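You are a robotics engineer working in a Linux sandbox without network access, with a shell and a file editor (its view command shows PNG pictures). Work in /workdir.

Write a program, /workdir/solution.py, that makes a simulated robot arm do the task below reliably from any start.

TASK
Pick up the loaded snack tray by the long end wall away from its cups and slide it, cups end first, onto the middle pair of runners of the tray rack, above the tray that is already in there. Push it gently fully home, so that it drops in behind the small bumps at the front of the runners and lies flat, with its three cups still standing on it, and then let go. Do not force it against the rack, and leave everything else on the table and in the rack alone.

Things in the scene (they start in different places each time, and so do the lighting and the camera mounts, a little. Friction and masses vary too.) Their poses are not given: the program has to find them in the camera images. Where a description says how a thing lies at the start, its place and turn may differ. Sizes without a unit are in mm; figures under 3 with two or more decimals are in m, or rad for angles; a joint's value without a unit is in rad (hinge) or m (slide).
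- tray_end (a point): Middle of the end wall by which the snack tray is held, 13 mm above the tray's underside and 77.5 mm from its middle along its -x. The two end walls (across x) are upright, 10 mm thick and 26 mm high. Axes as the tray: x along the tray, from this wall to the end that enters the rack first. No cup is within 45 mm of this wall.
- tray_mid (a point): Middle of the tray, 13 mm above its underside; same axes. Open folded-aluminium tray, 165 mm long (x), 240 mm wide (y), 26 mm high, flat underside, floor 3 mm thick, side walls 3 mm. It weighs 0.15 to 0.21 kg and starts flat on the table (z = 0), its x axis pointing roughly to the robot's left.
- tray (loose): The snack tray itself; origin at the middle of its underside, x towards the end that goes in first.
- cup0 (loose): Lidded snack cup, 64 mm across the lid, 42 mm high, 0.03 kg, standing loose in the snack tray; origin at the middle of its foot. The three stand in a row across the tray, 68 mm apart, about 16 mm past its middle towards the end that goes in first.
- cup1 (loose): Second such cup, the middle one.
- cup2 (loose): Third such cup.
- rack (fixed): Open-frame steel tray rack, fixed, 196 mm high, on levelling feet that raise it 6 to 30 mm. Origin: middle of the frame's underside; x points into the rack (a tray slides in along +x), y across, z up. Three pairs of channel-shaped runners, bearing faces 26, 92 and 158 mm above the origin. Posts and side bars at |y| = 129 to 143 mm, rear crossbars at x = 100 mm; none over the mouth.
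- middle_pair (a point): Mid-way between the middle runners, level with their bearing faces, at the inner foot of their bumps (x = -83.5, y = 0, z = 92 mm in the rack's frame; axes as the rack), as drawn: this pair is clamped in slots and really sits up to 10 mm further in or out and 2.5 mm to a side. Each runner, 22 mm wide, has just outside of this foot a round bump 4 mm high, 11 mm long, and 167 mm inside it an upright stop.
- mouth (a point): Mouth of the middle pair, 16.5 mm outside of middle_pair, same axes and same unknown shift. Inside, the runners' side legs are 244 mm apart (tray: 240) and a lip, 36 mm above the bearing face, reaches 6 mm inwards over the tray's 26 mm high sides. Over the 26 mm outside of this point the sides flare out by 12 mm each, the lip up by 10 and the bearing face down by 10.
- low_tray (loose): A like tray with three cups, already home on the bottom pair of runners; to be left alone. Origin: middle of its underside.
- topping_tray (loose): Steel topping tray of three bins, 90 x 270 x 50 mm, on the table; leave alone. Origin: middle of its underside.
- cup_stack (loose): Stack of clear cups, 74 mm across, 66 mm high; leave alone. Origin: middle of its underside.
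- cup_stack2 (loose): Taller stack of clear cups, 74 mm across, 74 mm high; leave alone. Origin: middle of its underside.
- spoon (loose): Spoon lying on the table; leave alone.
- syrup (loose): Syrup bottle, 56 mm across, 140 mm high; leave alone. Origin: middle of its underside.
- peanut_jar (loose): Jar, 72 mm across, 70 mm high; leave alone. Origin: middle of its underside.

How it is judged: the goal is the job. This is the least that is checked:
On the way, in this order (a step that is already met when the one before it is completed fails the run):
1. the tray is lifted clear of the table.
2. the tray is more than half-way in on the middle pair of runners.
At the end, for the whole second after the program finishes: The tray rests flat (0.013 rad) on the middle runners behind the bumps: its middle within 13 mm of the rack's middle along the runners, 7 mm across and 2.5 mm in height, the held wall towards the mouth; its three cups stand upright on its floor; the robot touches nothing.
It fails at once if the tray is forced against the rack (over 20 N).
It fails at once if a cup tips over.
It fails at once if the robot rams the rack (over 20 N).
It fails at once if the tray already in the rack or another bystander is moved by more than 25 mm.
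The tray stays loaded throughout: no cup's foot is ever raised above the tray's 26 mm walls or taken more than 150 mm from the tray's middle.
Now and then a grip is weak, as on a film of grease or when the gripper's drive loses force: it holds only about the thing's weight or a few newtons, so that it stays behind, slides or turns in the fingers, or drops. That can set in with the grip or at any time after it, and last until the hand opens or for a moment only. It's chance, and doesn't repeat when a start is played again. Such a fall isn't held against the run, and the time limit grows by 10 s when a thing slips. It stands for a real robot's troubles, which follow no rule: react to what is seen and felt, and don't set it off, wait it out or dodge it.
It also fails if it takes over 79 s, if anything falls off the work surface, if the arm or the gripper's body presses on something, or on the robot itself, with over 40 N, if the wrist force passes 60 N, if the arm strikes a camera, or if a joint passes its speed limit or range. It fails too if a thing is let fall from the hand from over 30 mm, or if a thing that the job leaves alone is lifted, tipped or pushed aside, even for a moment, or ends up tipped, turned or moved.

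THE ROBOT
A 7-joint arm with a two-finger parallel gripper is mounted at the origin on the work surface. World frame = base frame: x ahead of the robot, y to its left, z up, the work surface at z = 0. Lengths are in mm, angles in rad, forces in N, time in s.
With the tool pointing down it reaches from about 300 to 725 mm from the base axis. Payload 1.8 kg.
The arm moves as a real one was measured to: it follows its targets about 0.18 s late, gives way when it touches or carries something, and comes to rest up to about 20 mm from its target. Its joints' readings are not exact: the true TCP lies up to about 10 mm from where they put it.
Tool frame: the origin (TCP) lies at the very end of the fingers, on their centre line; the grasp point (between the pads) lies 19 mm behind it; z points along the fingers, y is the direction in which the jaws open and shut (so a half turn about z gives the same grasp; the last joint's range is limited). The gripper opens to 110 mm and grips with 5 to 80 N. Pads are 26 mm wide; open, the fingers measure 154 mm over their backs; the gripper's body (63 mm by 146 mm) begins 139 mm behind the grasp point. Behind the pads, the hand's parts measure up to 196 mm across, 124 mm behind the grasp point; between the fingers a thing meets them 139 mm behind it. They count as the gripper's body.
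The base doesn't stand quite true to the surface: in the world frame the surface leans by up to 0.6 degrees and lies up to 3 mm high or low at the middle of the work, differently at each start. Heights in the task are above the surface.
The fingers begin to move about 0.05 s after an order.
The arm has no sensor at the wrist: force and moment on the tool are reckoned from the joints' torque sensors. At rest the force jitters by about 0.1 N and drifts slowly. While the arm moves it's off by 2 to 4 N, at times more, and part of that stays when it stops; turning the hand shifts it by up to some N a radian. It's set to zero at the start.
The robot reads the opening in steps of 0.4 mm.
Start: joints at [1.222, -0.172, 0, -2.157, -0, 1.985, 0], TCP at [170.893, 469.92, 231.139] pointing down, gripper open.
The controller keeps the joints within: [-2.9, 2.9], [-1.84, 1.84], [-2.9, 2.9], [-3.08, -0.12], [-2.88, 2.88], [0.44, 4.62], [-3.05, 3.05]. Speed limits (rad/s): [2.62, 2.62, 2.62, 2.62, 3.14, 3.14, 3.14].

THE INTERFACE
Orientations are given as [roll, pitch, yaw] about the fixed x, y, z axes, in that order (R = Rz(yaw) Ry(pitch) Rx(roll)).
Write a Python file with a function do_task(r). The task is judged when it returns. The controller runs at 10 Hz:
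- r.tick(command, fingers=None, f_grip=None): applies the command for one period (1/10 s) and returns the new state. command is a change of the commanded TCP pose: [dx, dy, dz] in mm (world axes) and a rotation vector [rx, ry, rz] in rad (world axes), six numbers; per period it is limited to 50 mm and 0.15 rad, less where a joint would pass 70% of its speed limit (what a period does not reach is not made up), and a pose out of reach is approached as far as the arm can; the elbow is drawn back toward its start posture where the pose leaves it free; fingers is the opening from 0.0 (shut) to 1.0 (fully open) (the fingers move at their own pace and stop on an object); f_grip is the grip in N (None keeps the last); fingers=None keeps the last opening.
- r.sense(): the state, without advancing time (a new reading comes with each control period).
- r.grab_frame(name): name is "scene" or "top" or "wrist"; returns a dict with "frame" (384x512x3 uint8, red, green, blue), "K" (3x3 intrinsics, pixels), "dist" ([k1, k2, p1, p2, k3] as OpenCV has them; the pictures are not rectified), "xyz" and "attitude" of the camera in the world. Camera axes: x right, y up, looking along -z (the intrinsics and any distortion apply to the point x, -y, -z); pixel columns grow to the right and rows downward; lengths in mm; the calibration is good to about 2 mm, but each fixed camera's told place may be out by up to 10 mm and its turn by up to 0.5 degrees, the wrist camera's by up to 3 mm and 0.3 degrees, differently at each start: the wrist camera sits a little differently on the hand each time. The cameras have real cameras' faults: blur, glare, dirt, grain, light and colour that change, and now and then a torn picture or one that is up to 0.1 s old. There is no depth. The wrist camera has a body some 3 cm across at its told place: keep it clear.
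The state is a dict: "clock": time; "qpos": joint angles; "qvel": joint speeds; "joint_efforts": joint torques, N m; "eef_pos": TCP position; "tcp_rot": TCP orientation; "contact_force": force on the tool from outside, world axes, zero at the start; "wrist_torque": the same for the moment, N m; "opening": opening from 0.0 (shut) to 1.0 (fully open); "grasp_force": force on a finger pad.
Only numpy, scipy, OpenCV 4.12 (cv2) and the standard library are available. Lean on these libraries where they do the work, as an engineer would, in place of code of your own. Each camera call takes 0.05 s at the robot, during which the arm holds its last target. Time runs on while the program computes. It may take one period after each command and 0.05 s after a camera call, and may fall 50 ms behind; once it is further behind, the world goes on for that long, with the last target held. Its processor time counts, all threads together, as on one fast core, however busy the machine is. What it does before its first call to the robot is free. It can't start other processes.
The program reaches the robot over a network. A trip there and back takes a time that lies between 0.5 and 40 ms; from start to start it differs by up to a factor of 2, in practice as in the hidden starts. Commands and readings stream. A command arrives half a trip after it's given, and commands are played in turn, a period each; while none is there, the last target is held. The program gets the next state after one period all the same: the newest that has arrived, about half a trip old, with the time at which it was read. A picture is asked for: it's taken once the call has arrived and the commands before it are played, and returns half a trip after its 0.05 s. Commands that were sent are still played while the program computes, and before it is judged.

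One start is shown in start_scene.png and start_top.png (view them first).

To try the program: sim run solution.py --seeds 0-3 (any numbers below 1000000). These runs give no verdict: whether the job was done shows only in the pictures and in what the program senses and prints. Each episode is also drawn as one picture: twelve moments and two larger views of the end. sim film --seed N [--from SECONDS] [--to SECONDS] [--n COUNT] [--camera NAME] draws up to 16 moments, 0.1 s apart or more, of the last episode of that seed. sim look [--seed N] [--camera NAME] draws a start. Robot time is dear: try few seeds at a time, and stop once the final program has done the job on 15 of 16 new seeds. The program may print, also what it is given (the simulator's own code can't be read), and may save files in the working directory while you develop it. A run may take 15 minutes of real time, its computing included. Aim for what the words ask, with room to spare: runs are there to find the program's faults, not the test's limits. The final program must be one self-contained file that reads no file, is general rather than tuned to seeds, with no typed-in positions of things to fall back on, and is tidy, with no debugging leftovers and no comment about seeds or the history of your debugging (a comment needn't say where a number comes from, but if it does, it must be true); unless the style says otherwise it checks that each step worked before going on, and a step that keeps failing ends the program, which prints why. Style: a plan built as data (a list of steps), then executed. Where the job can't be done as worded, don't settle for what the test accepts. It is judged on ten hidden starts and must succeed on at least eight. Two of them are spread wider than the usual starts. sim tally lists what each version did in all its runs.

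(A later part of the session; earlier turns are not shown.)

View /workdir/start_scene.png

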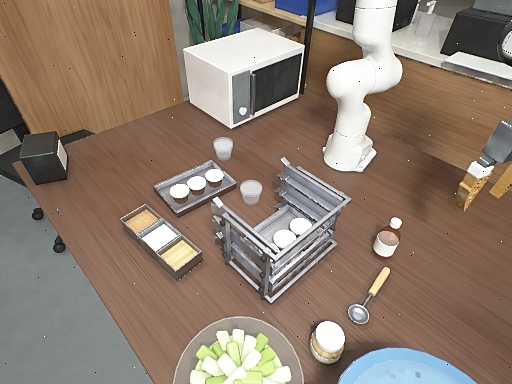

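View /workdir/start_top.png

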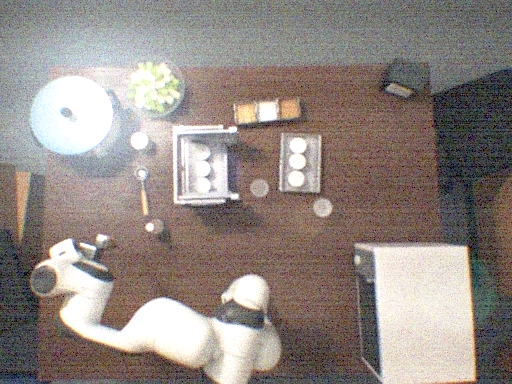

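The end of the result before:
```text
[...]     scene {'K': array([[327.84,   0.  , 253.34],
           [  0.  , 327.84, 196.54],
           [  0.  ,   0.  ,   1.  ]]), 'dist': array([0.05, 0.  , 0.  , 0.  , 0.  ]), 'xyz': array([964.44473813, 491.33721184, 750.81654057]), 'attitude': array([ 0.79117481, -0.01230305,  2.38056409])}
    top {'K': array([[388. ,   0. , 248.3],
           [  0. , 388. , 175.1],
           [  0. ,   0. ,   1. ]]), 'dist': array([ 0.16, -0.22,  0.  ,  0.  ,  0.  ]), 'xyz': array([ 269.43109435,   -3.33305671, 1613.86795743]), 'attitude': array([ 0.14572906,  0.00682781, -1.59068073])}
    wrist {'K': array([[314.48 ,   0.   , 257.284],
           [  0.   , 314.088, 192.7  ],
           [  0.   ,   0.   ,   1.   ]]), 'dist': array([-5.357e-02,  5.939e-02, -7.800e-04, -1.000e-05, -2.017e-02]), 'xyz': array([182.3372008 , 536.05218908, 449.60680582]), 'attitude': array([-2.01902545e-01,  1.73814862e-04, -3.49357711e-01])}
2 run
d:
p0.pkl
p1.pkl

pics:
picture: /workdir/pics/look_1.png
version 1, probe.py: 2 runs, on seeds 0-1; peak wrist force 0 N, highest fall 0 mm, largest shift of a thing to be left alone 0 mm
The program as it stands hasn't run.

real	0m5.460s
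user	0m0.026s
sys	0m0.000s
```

```bash
cd /workdir; cat > v.py <<'E'
import pickle,cv2,numpy as np
rows=[]
for k in (0,1):
    o=pickle.load(open(f'd/p{k}.pkl','rb'))
    rows.append(np.hstack([o[n][0]['frame'] for n in ['scene','top','wrist']]))
cv2.imwrite('a.png',np.vstack(rows)[...,::-1])
o=pickle.load(open(f'd/p0.pkl','rb'))
a=np.mean([f['frame'] for f in o['scene']],0).astype('u1')[110:330,110:380]
b=np.mean([f['frame'] for f in o['top']],0).astype('u1')[60:280,110:380]
cv2.imwrite('b.png',cv2.resize(np.hstack([a,b]),None,fx=3.5,fy=3.5,interpolation=cv2.INTER_CUBIC)[...,::-1])
E
python3 v.py
```

View /workdir/a.png

View /workdir/b.png

View /workdir/pics/look_1.png

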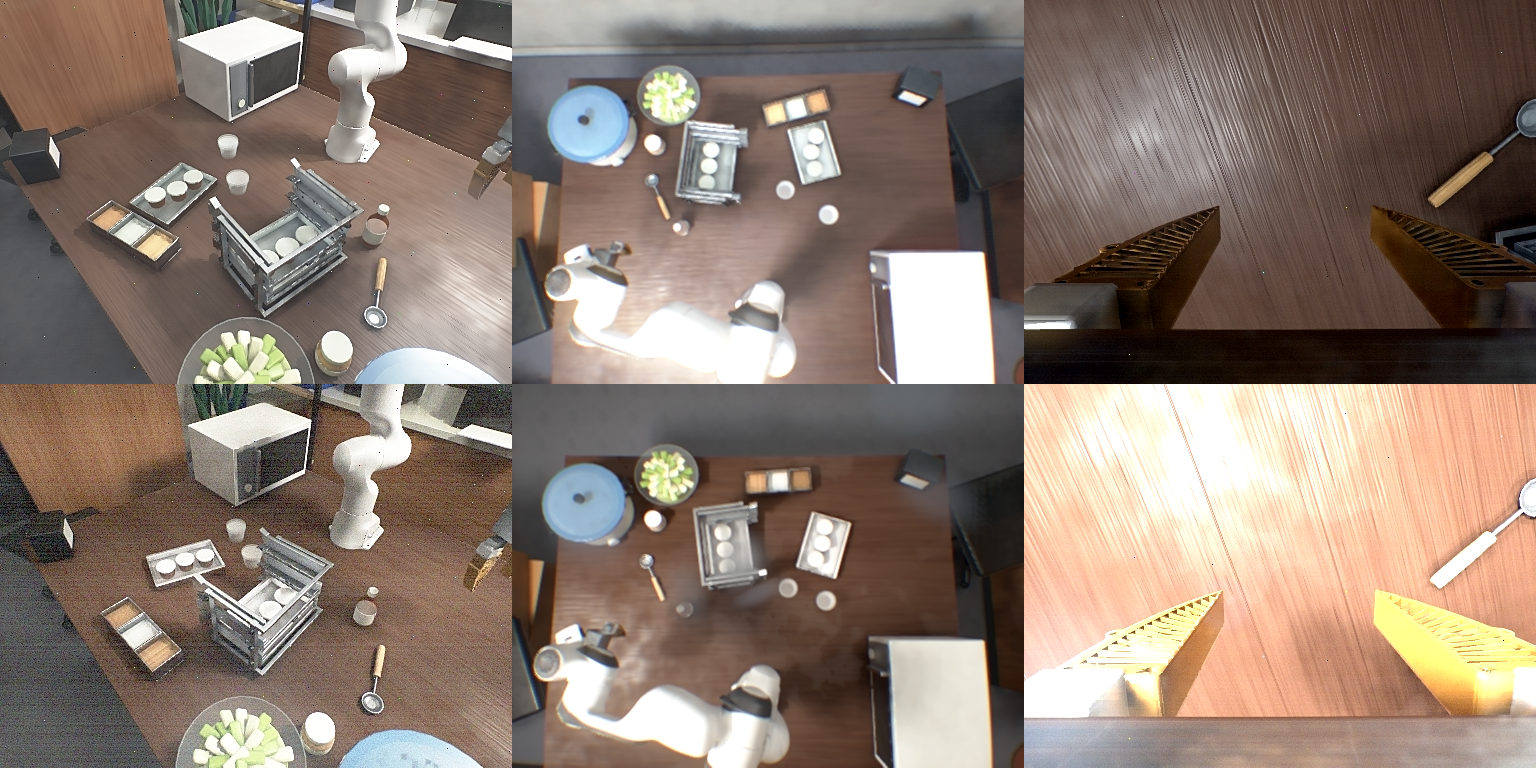

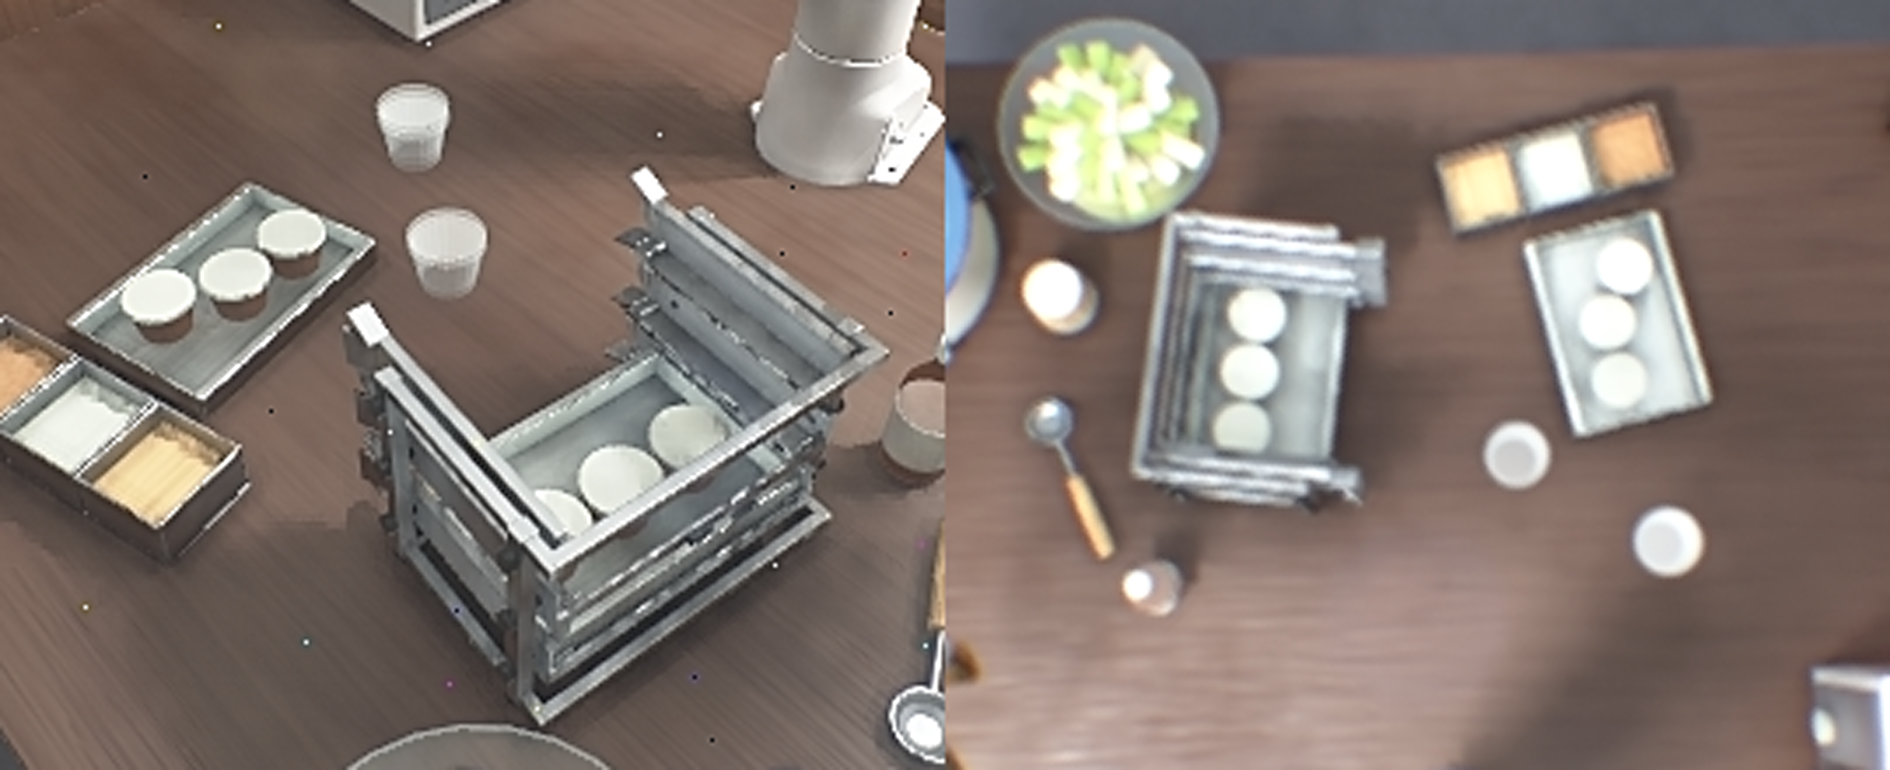

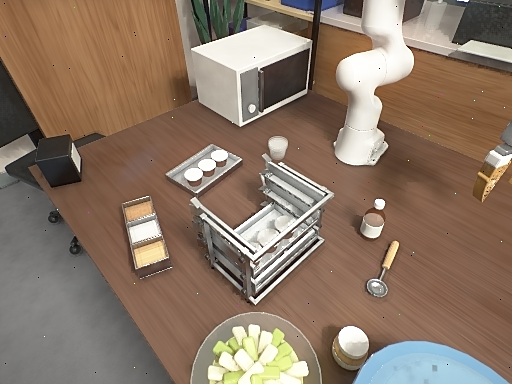

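```bash
cd /workdir; cat > probe2.py <<'E'
import numpy as np, pickle, time, os
from scipy.spatial.transform import Rotation as Ro
def do_task(r):
    s=r.sense(); log=[]; out={'views':[],'log':log}
    out['fixed']={n:[r.grab_frame(n) for i in range(3)] for n in ['scene','top']}
    st={'p':s['eef_pos'].copy(),'R':Ro.from_euler('xyz',s['tcp_rot'])}
    def go(p,rpy,T,settle=8,f=None):
        p=np.array(p,float);R=Ro.from_euler('xyz',rpy);p0=st['p'];R0=st['R'];w=(R*R0.inv()).as_rotvec()
        n=int(T*10);a0=0
        for i in range(n+settle):
            t=min(1,(i+1)/n);a=t*t*(3-2*t)
            s=r.tick(np.r_[(p-p0)*(a-a0),w*(a-a0)],fingers=f);a0=a
            log.append((p0+(p-p0)*a,(Ro.from_rotvec(w*a)*R0).as_quat(),s))
        st['p']=p;st['R']=R
        print(np.round(s['eef_pos']-p,1),np.round((Ro.from_euler('xyz',s['tcp_rot'])*R.inv()).as_rotvec(),4),np.round(s['contact_force'],1),np.round(s['qpos'],2))
    def shot():
        out['views'].append((r.sense(),[r.grab_frame('wrist') for i in range(3)]))
    go([300,350,380],[np.pi,0,.8],1.5,0)
    go([470,120,380],[np.pi,0,0],1.8);shot()
    go([490,80,260],[np.pi,0,0],1.2);shot()
    go([490,-40,270],[np.pi+.4,0,0],1.2);shot()
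    go([470,-230,300],[np.pi,0,0],1.5);shot()
    go([490,-250,150],[np.pi,0,0],1.5);shot()
    k=len([x for x in os.listdir('/workdir/d') if x.startswith('q')])
    pickle.dump(out,open(f'/workdir/d/q{k}.pkl','wb'))
E
sim run probe2.py --seeds 0;sim run probe2.py --seeds 1;sim run probe2.py --seeds 2
cat > v.py <<'E'
import pickle,cv2,numpy as np
rows=[]
for k in (0,1,2):
    o=pickle.load(open(f'd/q{k}.pkl','rb'))
    rows.append(np.vstack([v[1][0]['frame'] for v in o['views']]))
cv2.imwrite('a.png',np.hstack(rows)[...,::-1])
E
python3 v.py
```

View /workdir/a.png

```text
seed 0: ran (15.65 s)
  peaks (forces smoothed over 0.04 s; joint_speed as a share of its limit): {'wrist_N': 1.38, 'joint_speed': 0.24}
  printed:
    [ -7.1  11.7 -13.9] [0.0192 0.0015 0.0485] [ 1.6  0.4 -0.7] [ 1.03 -0.31 -0.12 -1.95 -0.02  1.66  0.06]
    [-1.4 -3.8 -3.5] [-0.0073 -0.009   0.0195] [ 3.  -2.6 -0.7] [ 0.51 -0.25 -0.22 -1.86 -0.06  1.62  0.28]
    [-3.2 -3.7  0.7] [-0.0186  0.0136 -0.0117] [ 3.4 -3.  -0.6] [ 0.33 -0.19 -0.15 -2.1  -0.05  1.89  0.21]
    [-0.8 -2.7 -5. ] [-0.0183 -0.0089 -0.0146] [ 2.5 -3.9 -0.1] [ 0.02 -0.15 -0.33 -2.07  0.33  1.81 -0.39]
    [-6.   7.1 -3. ] [ 0.0166  0.0037 -0.0157] [ 2.7 -2.8 -1.4] [-0.26 -0.14 -0.19 -1.95 -0.01  1.8  -0.42]
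    [-4.8 -1.1 -0.9] [-0.0038  0.023  -0.0111] [ 1.8 -2.6  0.2] [-0.37  0.06 -0.1  -2.1  -0.01  2.14 -0.45]
seed 0 drawn, picture: /workdir/pics/film_3_0.png
1 run
seed 1: ran (15.42 s)
  peaks (forces smoothed over 0.04 s; joint_speed as a share of its limit): {'wrist_N': 1.38, 'joint_speed': 0.24}
  printed:
    [ -6.6  11.2 -13.3] [0.0193 0.0014 0.0468] [-0.2 -0.5  0.4] [ 1.03 -0.31 -0.12 -1.95 -0.02  1.66  0.06]
    [-1.4 -3.9 -3.5] [-0.0074 -0.009   0.0194] [-4.   0.8 -1. ] [ 0.51 -0.25 -0.22 -1.86 -0.06  1.62  0.28]
    [-3.2 -3.7  0.7] [-0.0186  0.0136 -0.0117] [-3.8  1.   0.2] [ 0.33 -0.19 -0.15 -2.1  -0.05  1.89  0.21]
    [-0.8 -2.8 -5. ] [-0.0183 -0.0089 -0.0147] [-4.1 -0.1 -0.3] [ 0.02 -0.15 -0.33 -2.07  0.33  1.81 -0.39]
    [-6.   7.1 -3. ] [ 0.0165  0.0038 -0.0157] [-2.   0.5 -0. ] [-0.26 -0.14 -0.19 -1.95 -0.01  1.8  -0.42]
    [-4.8 -1.1 -0.9] [-0.0038  0.023  -0.0111] [-2.7  1.4  0.8] [-0.38  0.06 -0.1  -2.1  -0.01  2.14 -0.45]
seed 1 drawn, picture: /workdir/pics/film_4_1.png
1 run
seed 2: ran (15.72 s)
  peaks (forces smoothed over 0.04 s; joint_speed as a share of its limit): {'wrist_N': 1.38, 'joint_speed': 0.24}
  printed:
    [ -7.6  12.2 -14.5] [0.0191 0.0015 0.0502] [ 0.6 -1.  -0.5] [ 1.03 -0.31 -0.12 -1.95 -0.02  1.66  0.06]
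    [-1.4 -3.8 -3.5] [-0.0072 -0.0089  0.0196] [ 0.2 -0.1  1.8] [ 0.51 -0.25 -0.22 -1.86 -0.06  1.62  0.28]
    [-3.2 -3.7  0.7] [-0.0186  0.0136 -0.0117] [-0.5 -1.6 -0.2] [ 0.33 -0.19 -0.15 -2.1  -0.05  1.89  0.21]
    [-0.8 -2.7 -5. ] [-0.0183 -0.0089 -0.0146] [-0.4 -2.  -0.9] [ 0.02 -0.15 -0.33 -2.07  0.33  1.81 -0.39]
    [-6.   7.2 -3. ] [ 0.0167  0.0037 -0.0157] [-1.1 -1.4 -0.1] [-0.26 -0.14 -0.19 -1.95 -0.01  1.8  -0.42]
    [-4.8 -1.1 -0.9] [-0.0039  0.0231 -0.0111] [-0.6 -0.9 -0.3] [-0.37  0.06 -0.1  -2.1  -0.01  2.14 -0.45]
seed 2 drawn, picture: /workdir/pics/film_5_2.png
1 run
```

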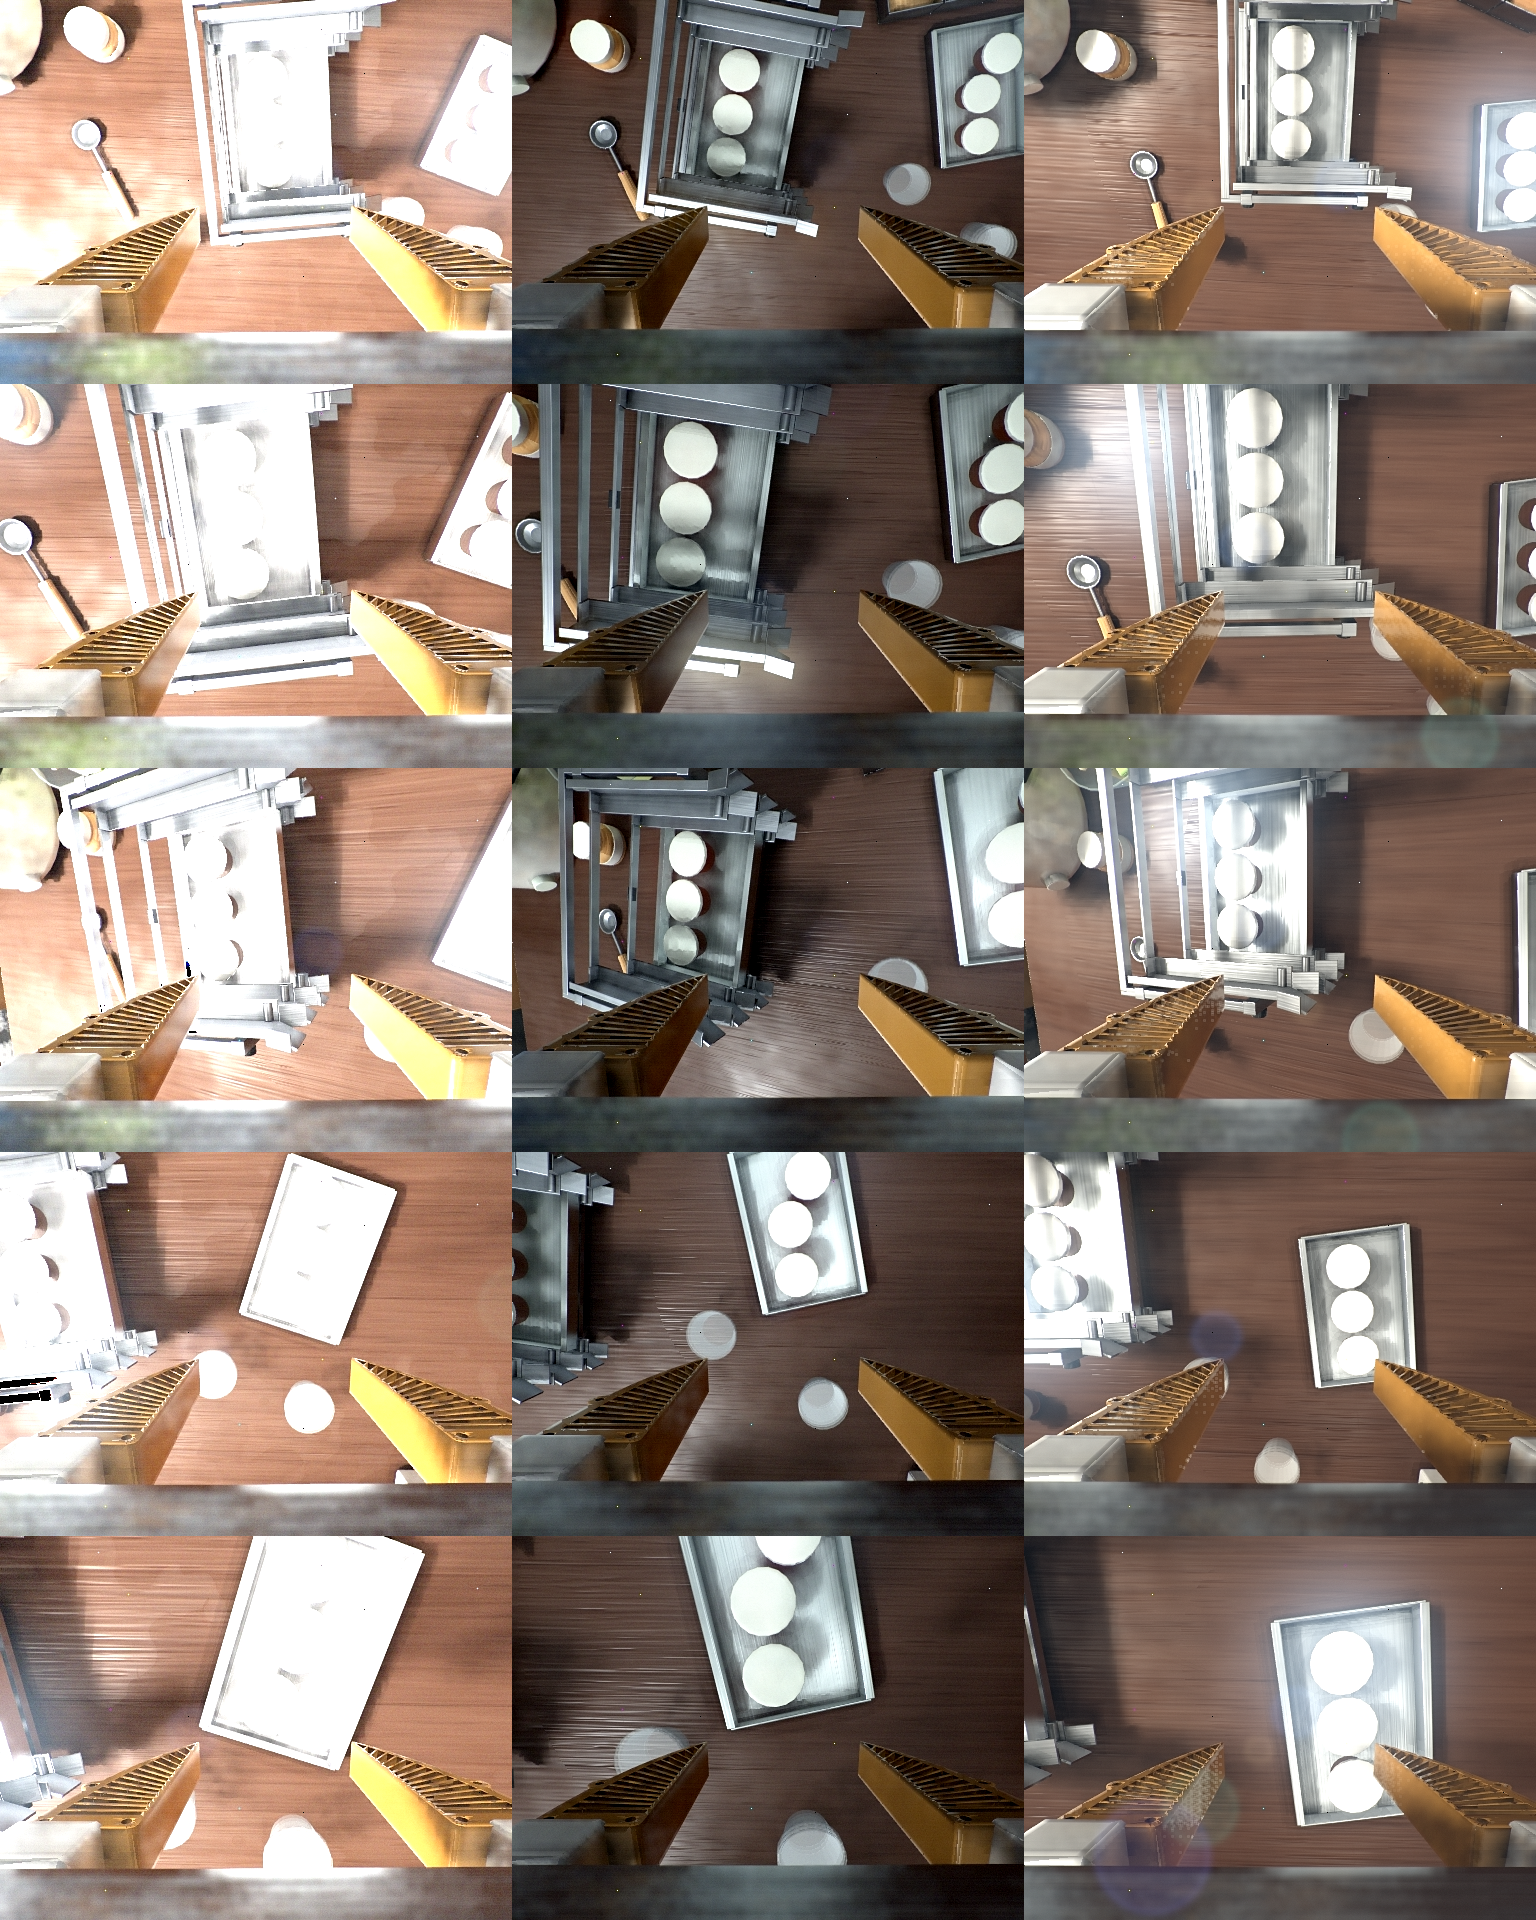

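```bash
cd /workdir; cat > v.py <<'E'
import pickle,cv2,numpy as np
def im(k,i,g=1):
    o=pickle.load(open(f'd/q{k}.pkl','rb'))
    a=np.mean([f['frame'] for f in o['views'][i][1]],0)
    return (255*(a/255)**g).astype('u1')
cv2.imwrite('a.png',cv2.resize(im(1,2,.55)[:300,20:340],None,fx=5,fy=5,interpolation=cv2.INTER_CUBIC)[...,::-1])
cv2.imwrite('b.png',cv2.resize(im(1,0,.55)[:260,100:380],None,fx=5,fy=5,interpolation=cv2.INTER_CUBIC)[...,::-1])
cv2.imwrite('c.png',cv2.resize(im(2,0,1)[:260,160:440],None,fx=5,fy=5,interpolation=cv2.INTER_CUBIC)[...,::-1])
E
python3 v.py
```

View /workdir/a.png

View /workdir/b.png

View /workdir/c.png

View /workdir/pics/film_5_2.png

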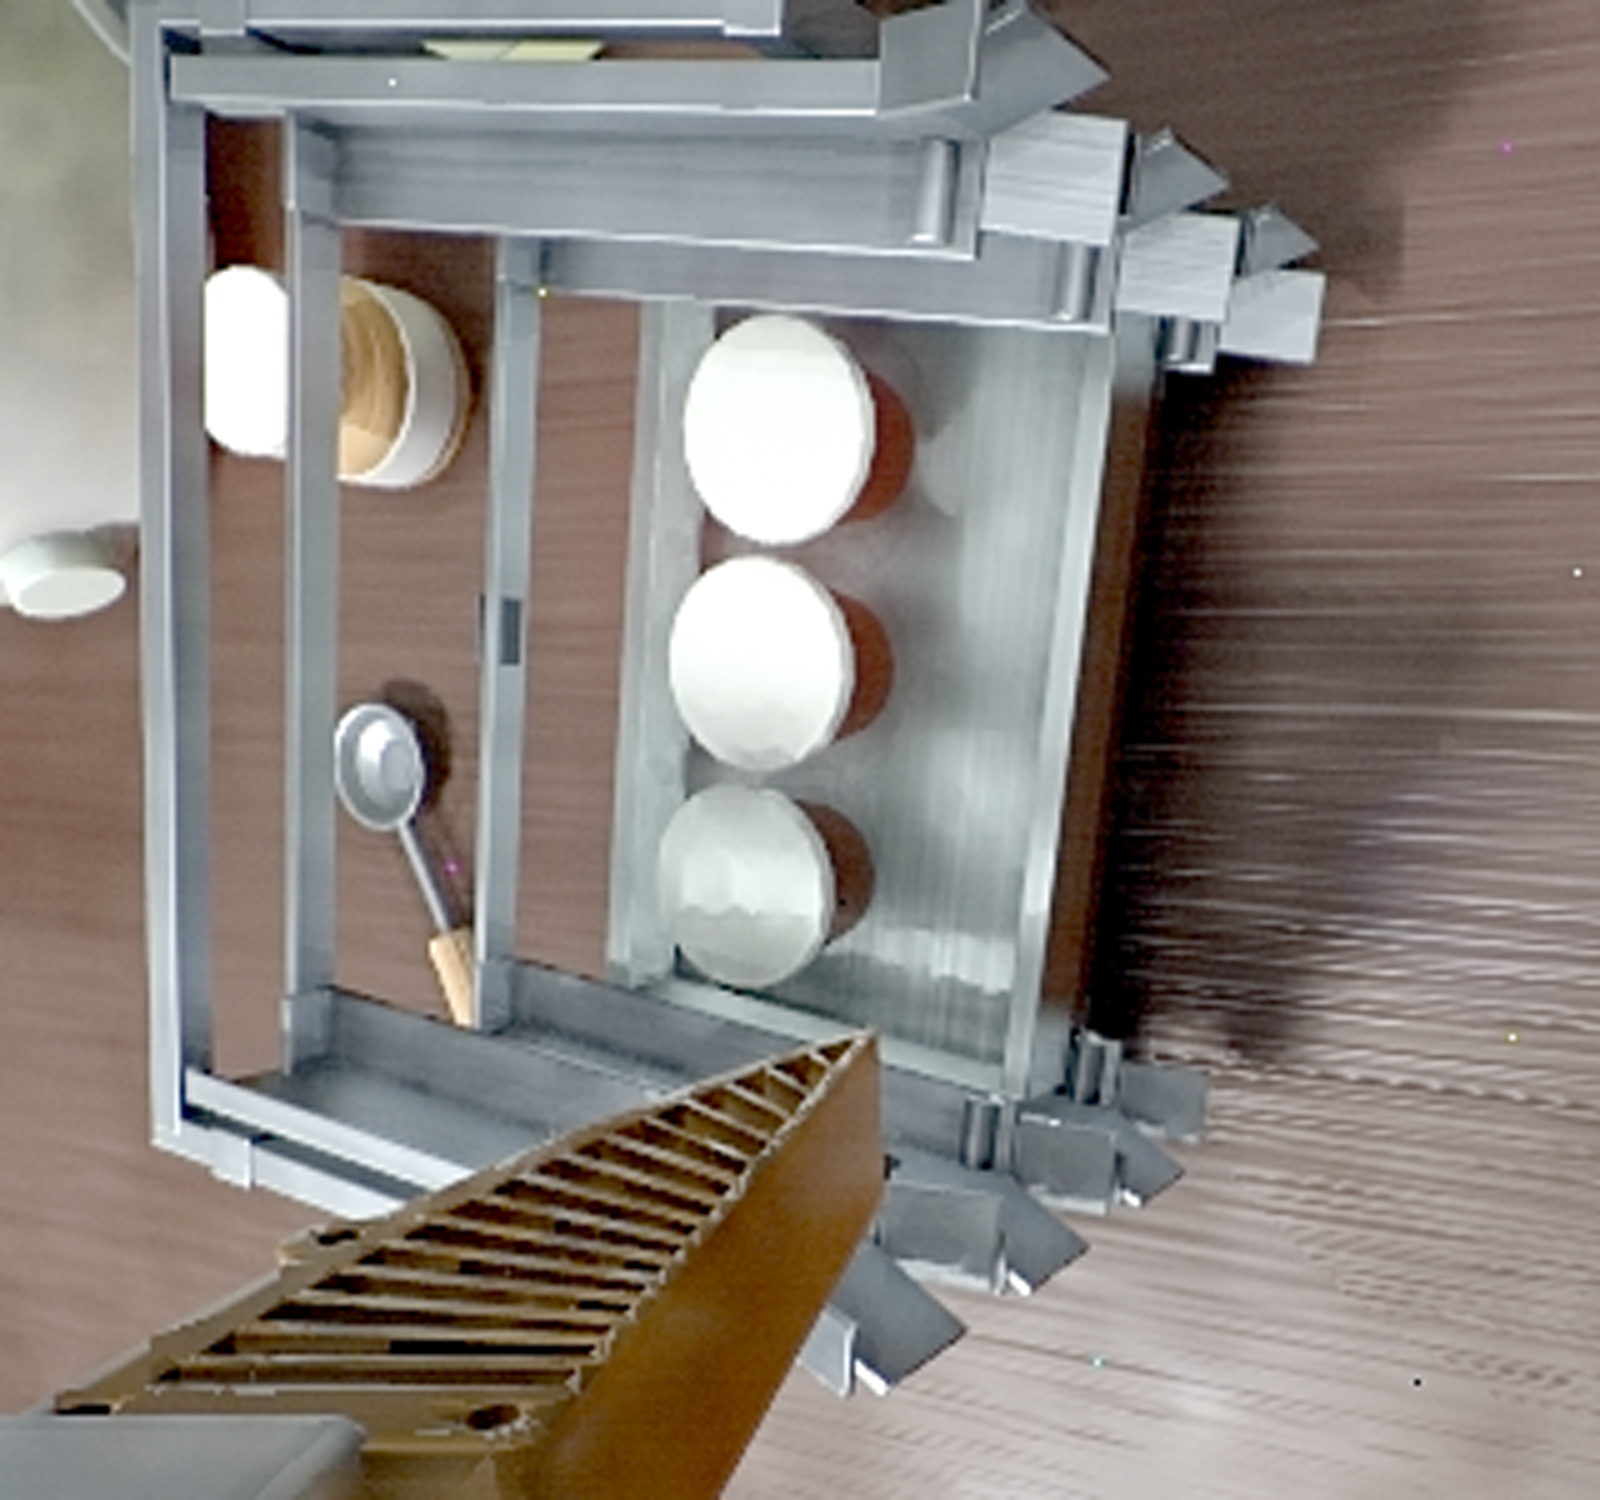

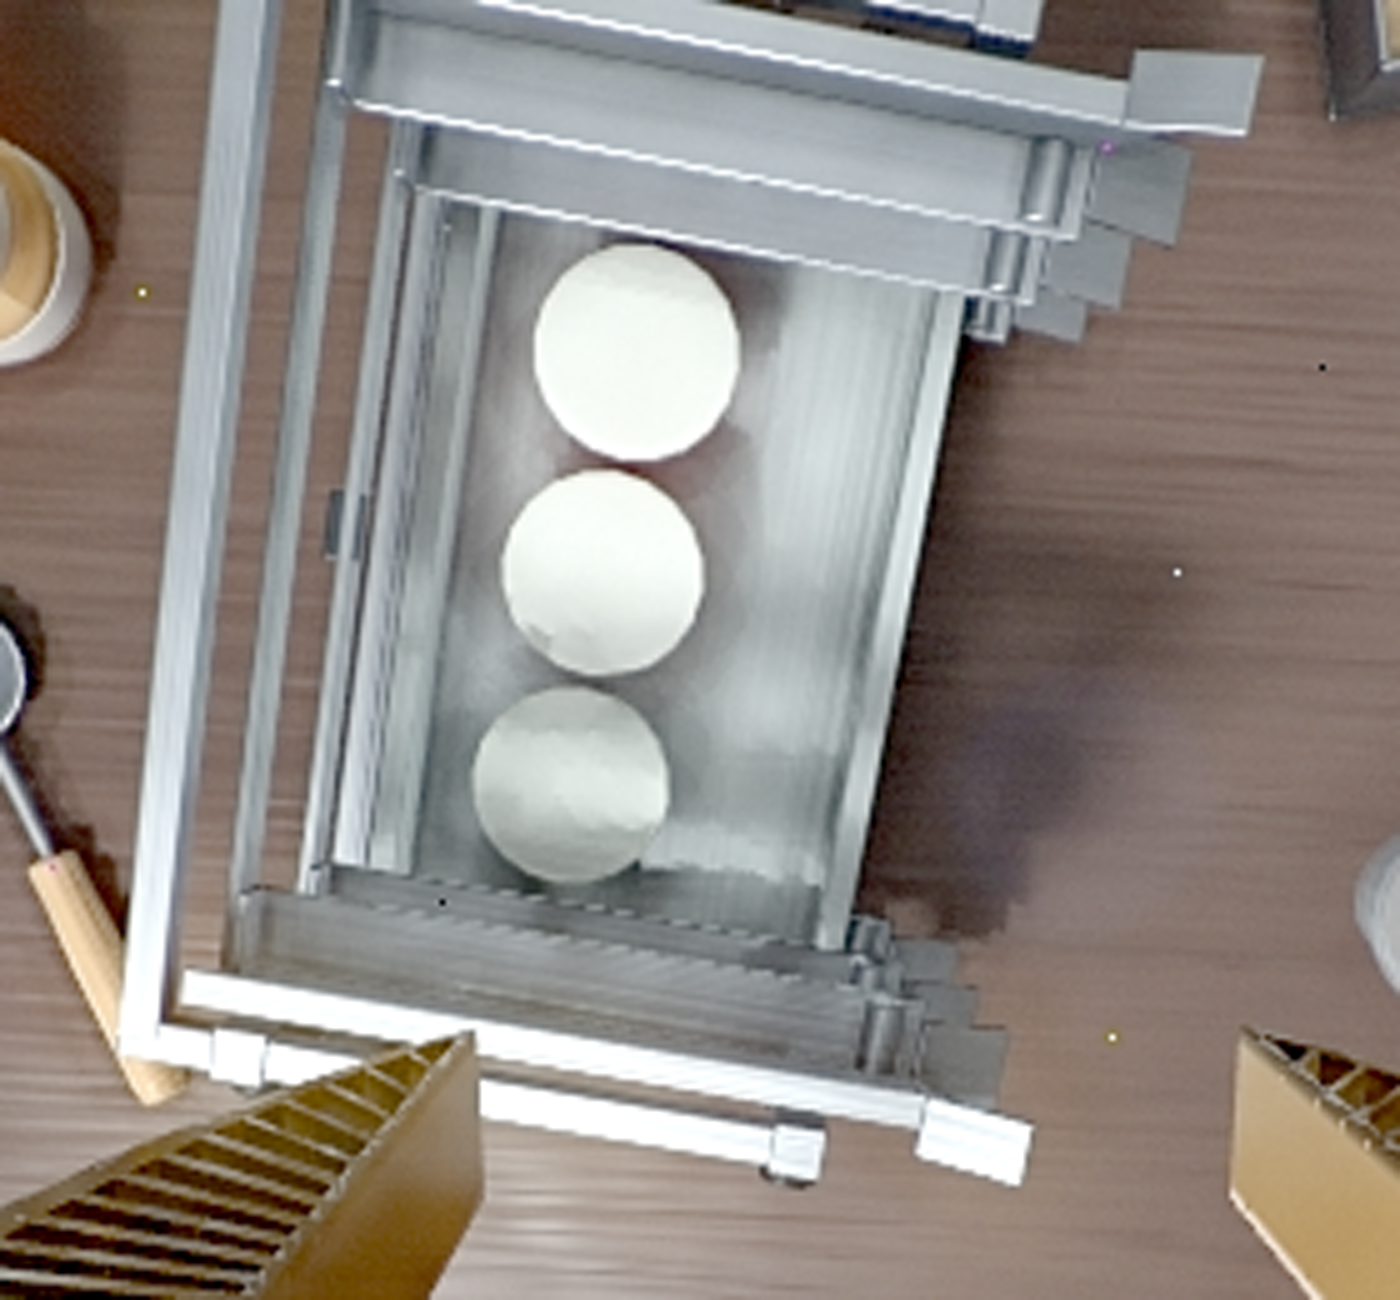

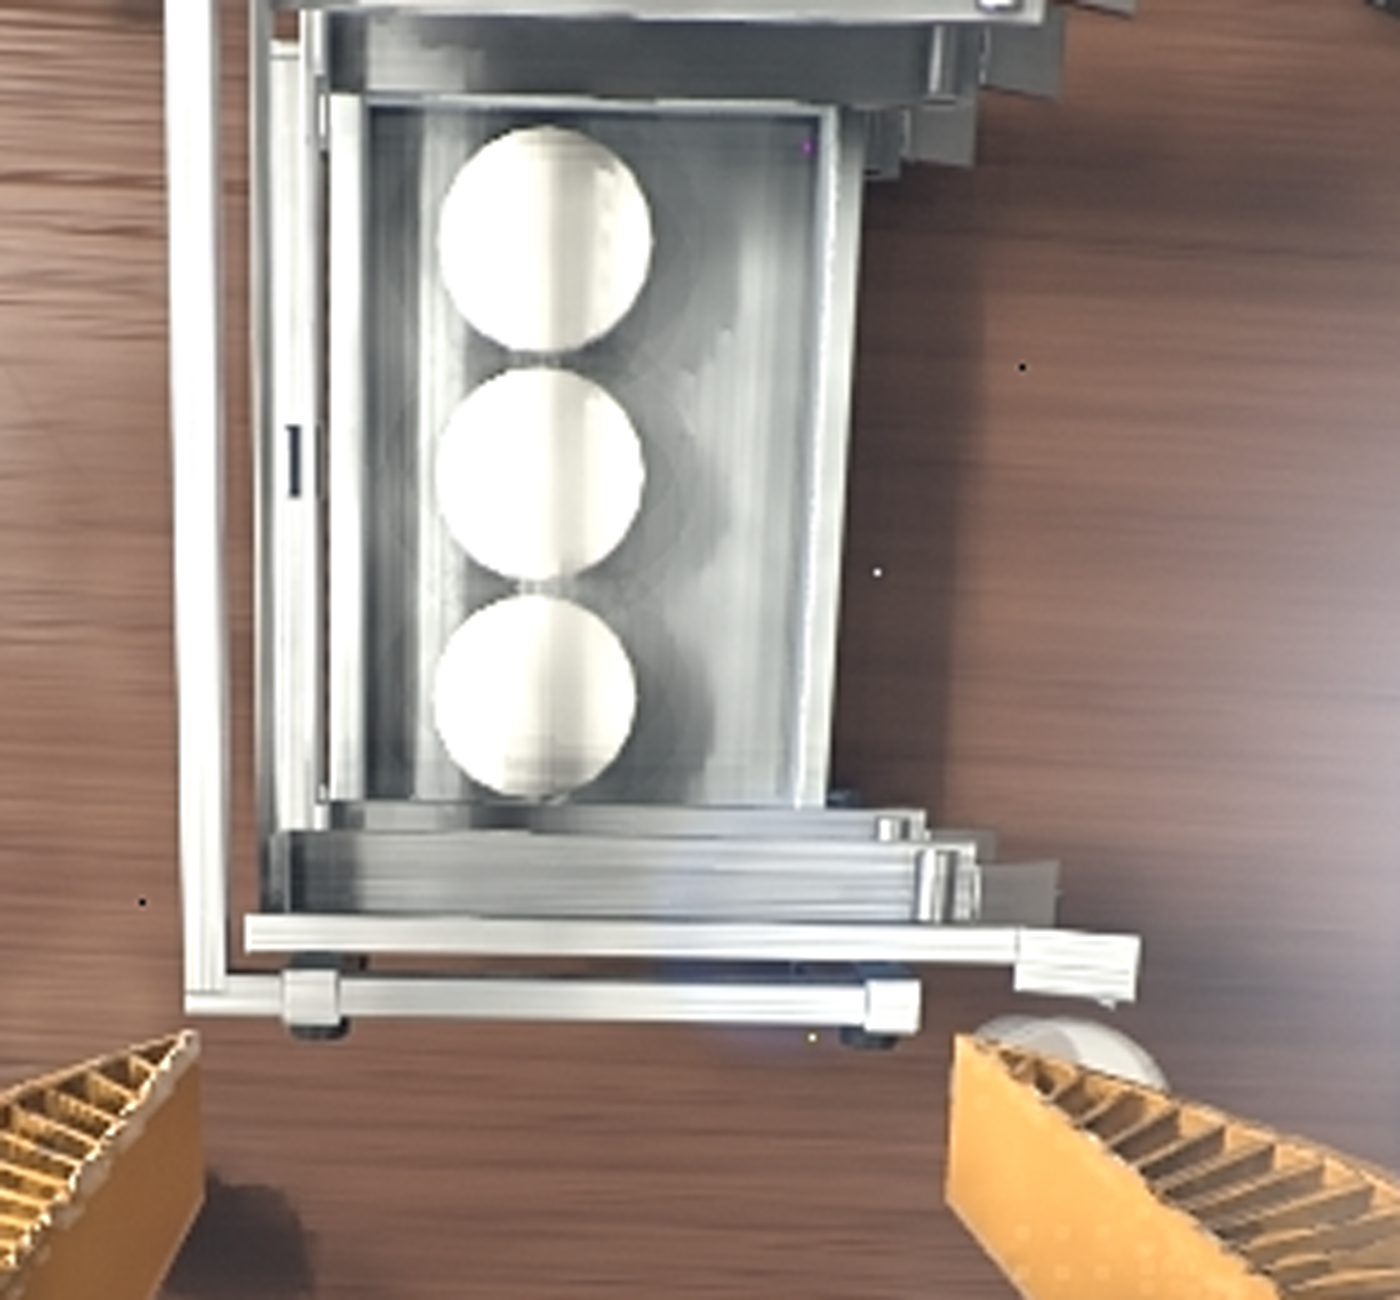

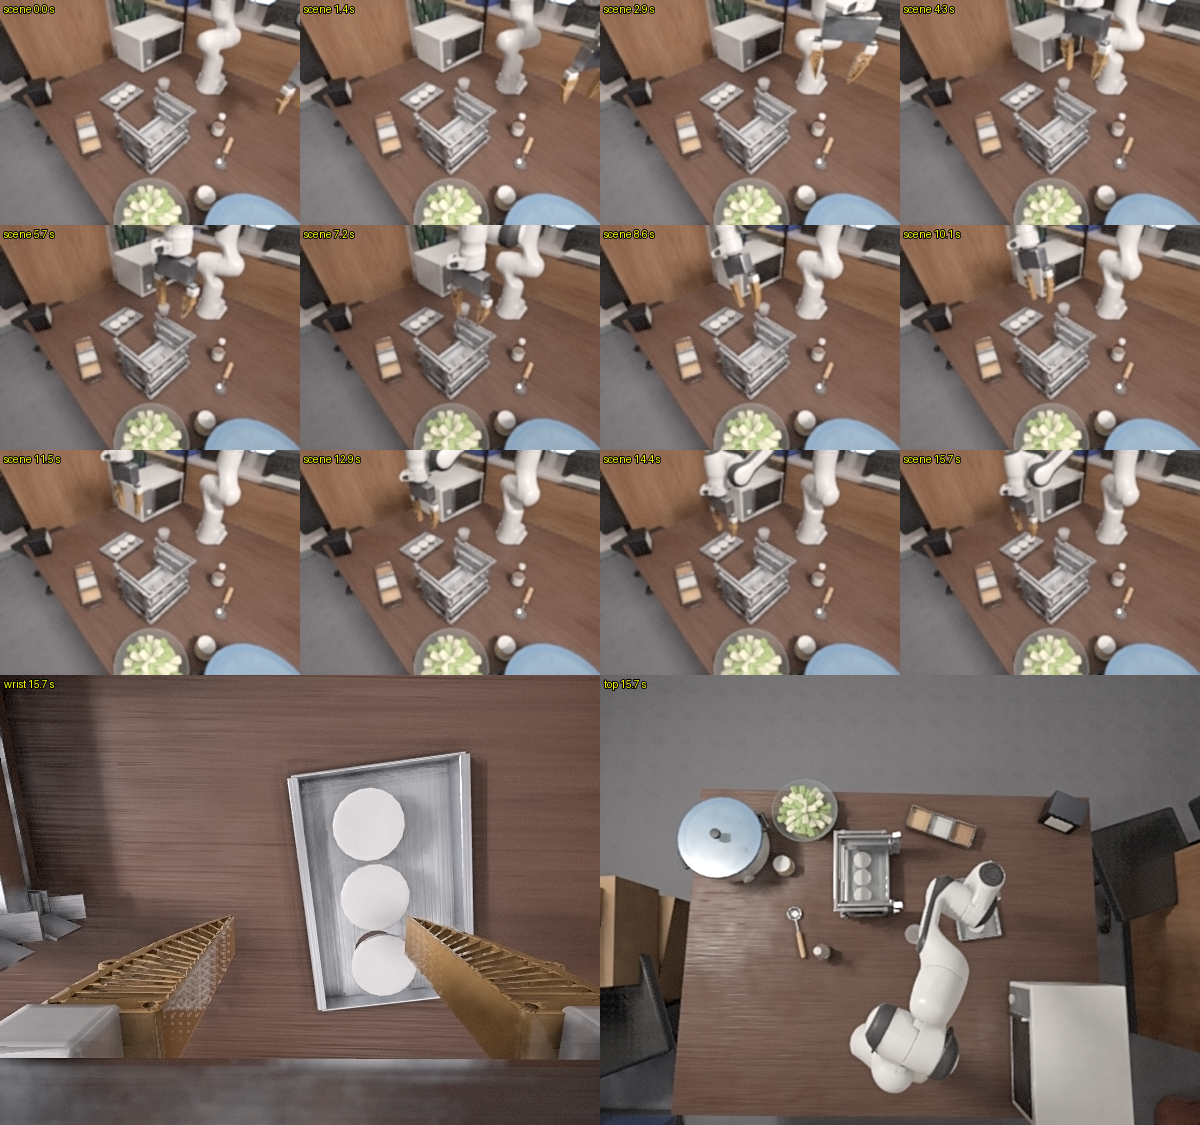

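```bash
cd /workdir; cat > tri.py <<'E'
import pickle,cv2,numpy as np
from scipy.spatial.transform import Rotation as Ro
np.set_printoptions(precision=1,suppress=True)
o=pickle.load(open('d/q1.pkl','rb'))
fa=o['views'][2][1][1];fb=o['views'][0][1][1]
def ray(f,p,ox):
    u=np.array([[[(p[0]+.5)/5-.5+ox,(p[1]+.5)/5-.5]]])
    n=cv2.undistortPoints(u,f['K'],f['dist'])[0,0]
    d=Ro.from_euler('xyz',f['attitude']).apply([n[0],-n[1],-1]);return f['xyz'],d/np.linalg.norm(d)
P={'rear out':((155,1140),(120,1052)),'top plate far':((975,255),(1078,237)),'topflare far':((1115,247),(1172,245)),'mid plate':((1108,330),(1033,302)),
'midflare':((1228,320),(1118,305)),'lowflare':((1315,360),(1082,342)),'lipflare':((975,98),(1248,133)),'lip front':((878,113),(1125,120)),'lip rear':((188,1070),(187,970)),
'stop near':((330,987),(255,887)),'stop far':((335,225),(355,100)),'post':((248,1185),(262,1083)),'lipflare near out':((850,1393),(1020,1185)),'topflare near':((1005,1185),(1003,1030)),'midflare near':((1115,1122),(978,990)),'lowflare near':((1205,1070),(955,945)),
'rear in':((183,1108),(160,1025)),'clip':((480,595),(330,490)),'lowtray rear':((612,985),(370,868))}
X={}
for k,(a,b) in P.items():
    A=np.zeros((3,3));B=np.zeros(3)
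    rs=[ray(fa,a,20),ray(fb,b,100)]
    for c,d in rs:
        M=np.eye(3)-np.outer(d,d);A+=M;B+=M@c
    X[k]=np.linalg.solve(A,B)
ey=X['topflare near']-X['topflare far']+X['stop near']-X['stop far'];ey[2]=0;ey/=np.linalg.norm(ey);ex=np.array([ey[1],-ey[0],0])
R=np.c_[ex,ey,[0,0,1]];org=(X['stop near']+X['stop far'])/2-R@[83.5,0,158]
print(org,np.arctan2(ex[1],ex[0]).round(3))
for k in X:print(k,(X[k]-org)@R)
s=o['views'][0][0];Rt=Ro.from_euler('xyz',s['tcp_rot'])
print(Rt.inv().apply(fb['xyz']-s['eef_pos']),(Rt.inv()*Ro.from_euler('xyz',fb['attitude'])).as_matrix()*100)
def im(k,i,g=1):
    o=pickle.load(open(f'd/q{k}.pkl','rb'))
    a=np.mean([f['frame'] for f in o['views'][i][1]],0)
    return (255*(a/255)**g).astype('u1')
def ortho(k,i,z,org,R,g):
    f=pickle.load(open(f'd/q{k}.pkl','rb'))['views'][i][1][1]
    xs,ys=np.meshgrid(np.arange(-150,150,.33333),np.arange(-160,160,.33333))
    W=np.c_[xs.ravel(),ys.ravel(),np.full(xs.size,z)]@R.T+org
    c=Ro.from_euler('xyz',f['attitude']).inv().apply(W-f['xyz'])*[1,-1,-1]
    u=cv2.projectPoints(c,np.zeros(3),np.zeros(3),f['K'],f['dist'])[0].reshape(*xs.shape,2).astype('f4')
    return cv2.remap(im(k,i,g),u,None,cv2.INTER_CUBIC)
cv2.imwrite('a.png',np.hstack([ortho(1,0,196,org,R,.6),ortho(1,1,196,org,R,.6)])[...,::-1])
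E
python3 tri.py
```

View /workdir/a.png

```text
[553.7 175.3   6.1] 1.402
rear out [101.4 142.9 196.3]
top plate far [-104.3 -104.8  162.6]
topflare far [-130.6 -110.7  151.4]
mid plate [-104.  -102.8   95.3]
midflare [-131.  -109.4   84.5]
lowflare [-132.3 -111.5   17.9]
lipflare [-130.5 -120.4  212.2]
lip front [-104.2 -120.7  202. ]
lip rear [ 86.1 118.  197.7]
stop near [ 83.9 102.1 156.3]
stop far [  83.1 -102.1  159.7]
post [ 63.3 144.  198.1]
lipflare near out [-132.3  130.3  211. ]
topflare near [-131.4  104.2  147.3]
midflare near [-132.4  105.4   84.6]
lowflare near [-132.6  104.6   17.1]
rear in [ 93.  133.2 194.1]
clip [ 94.6 -10.   96.6]
lowtray rear [ 75.5 114.4  51.4]
[  65.6  -11.7 -219.8] [[ -0.2  98.   19.8]
 [100.    0.2   0. ]
 [ -0.   19.8 -98. ]]
```

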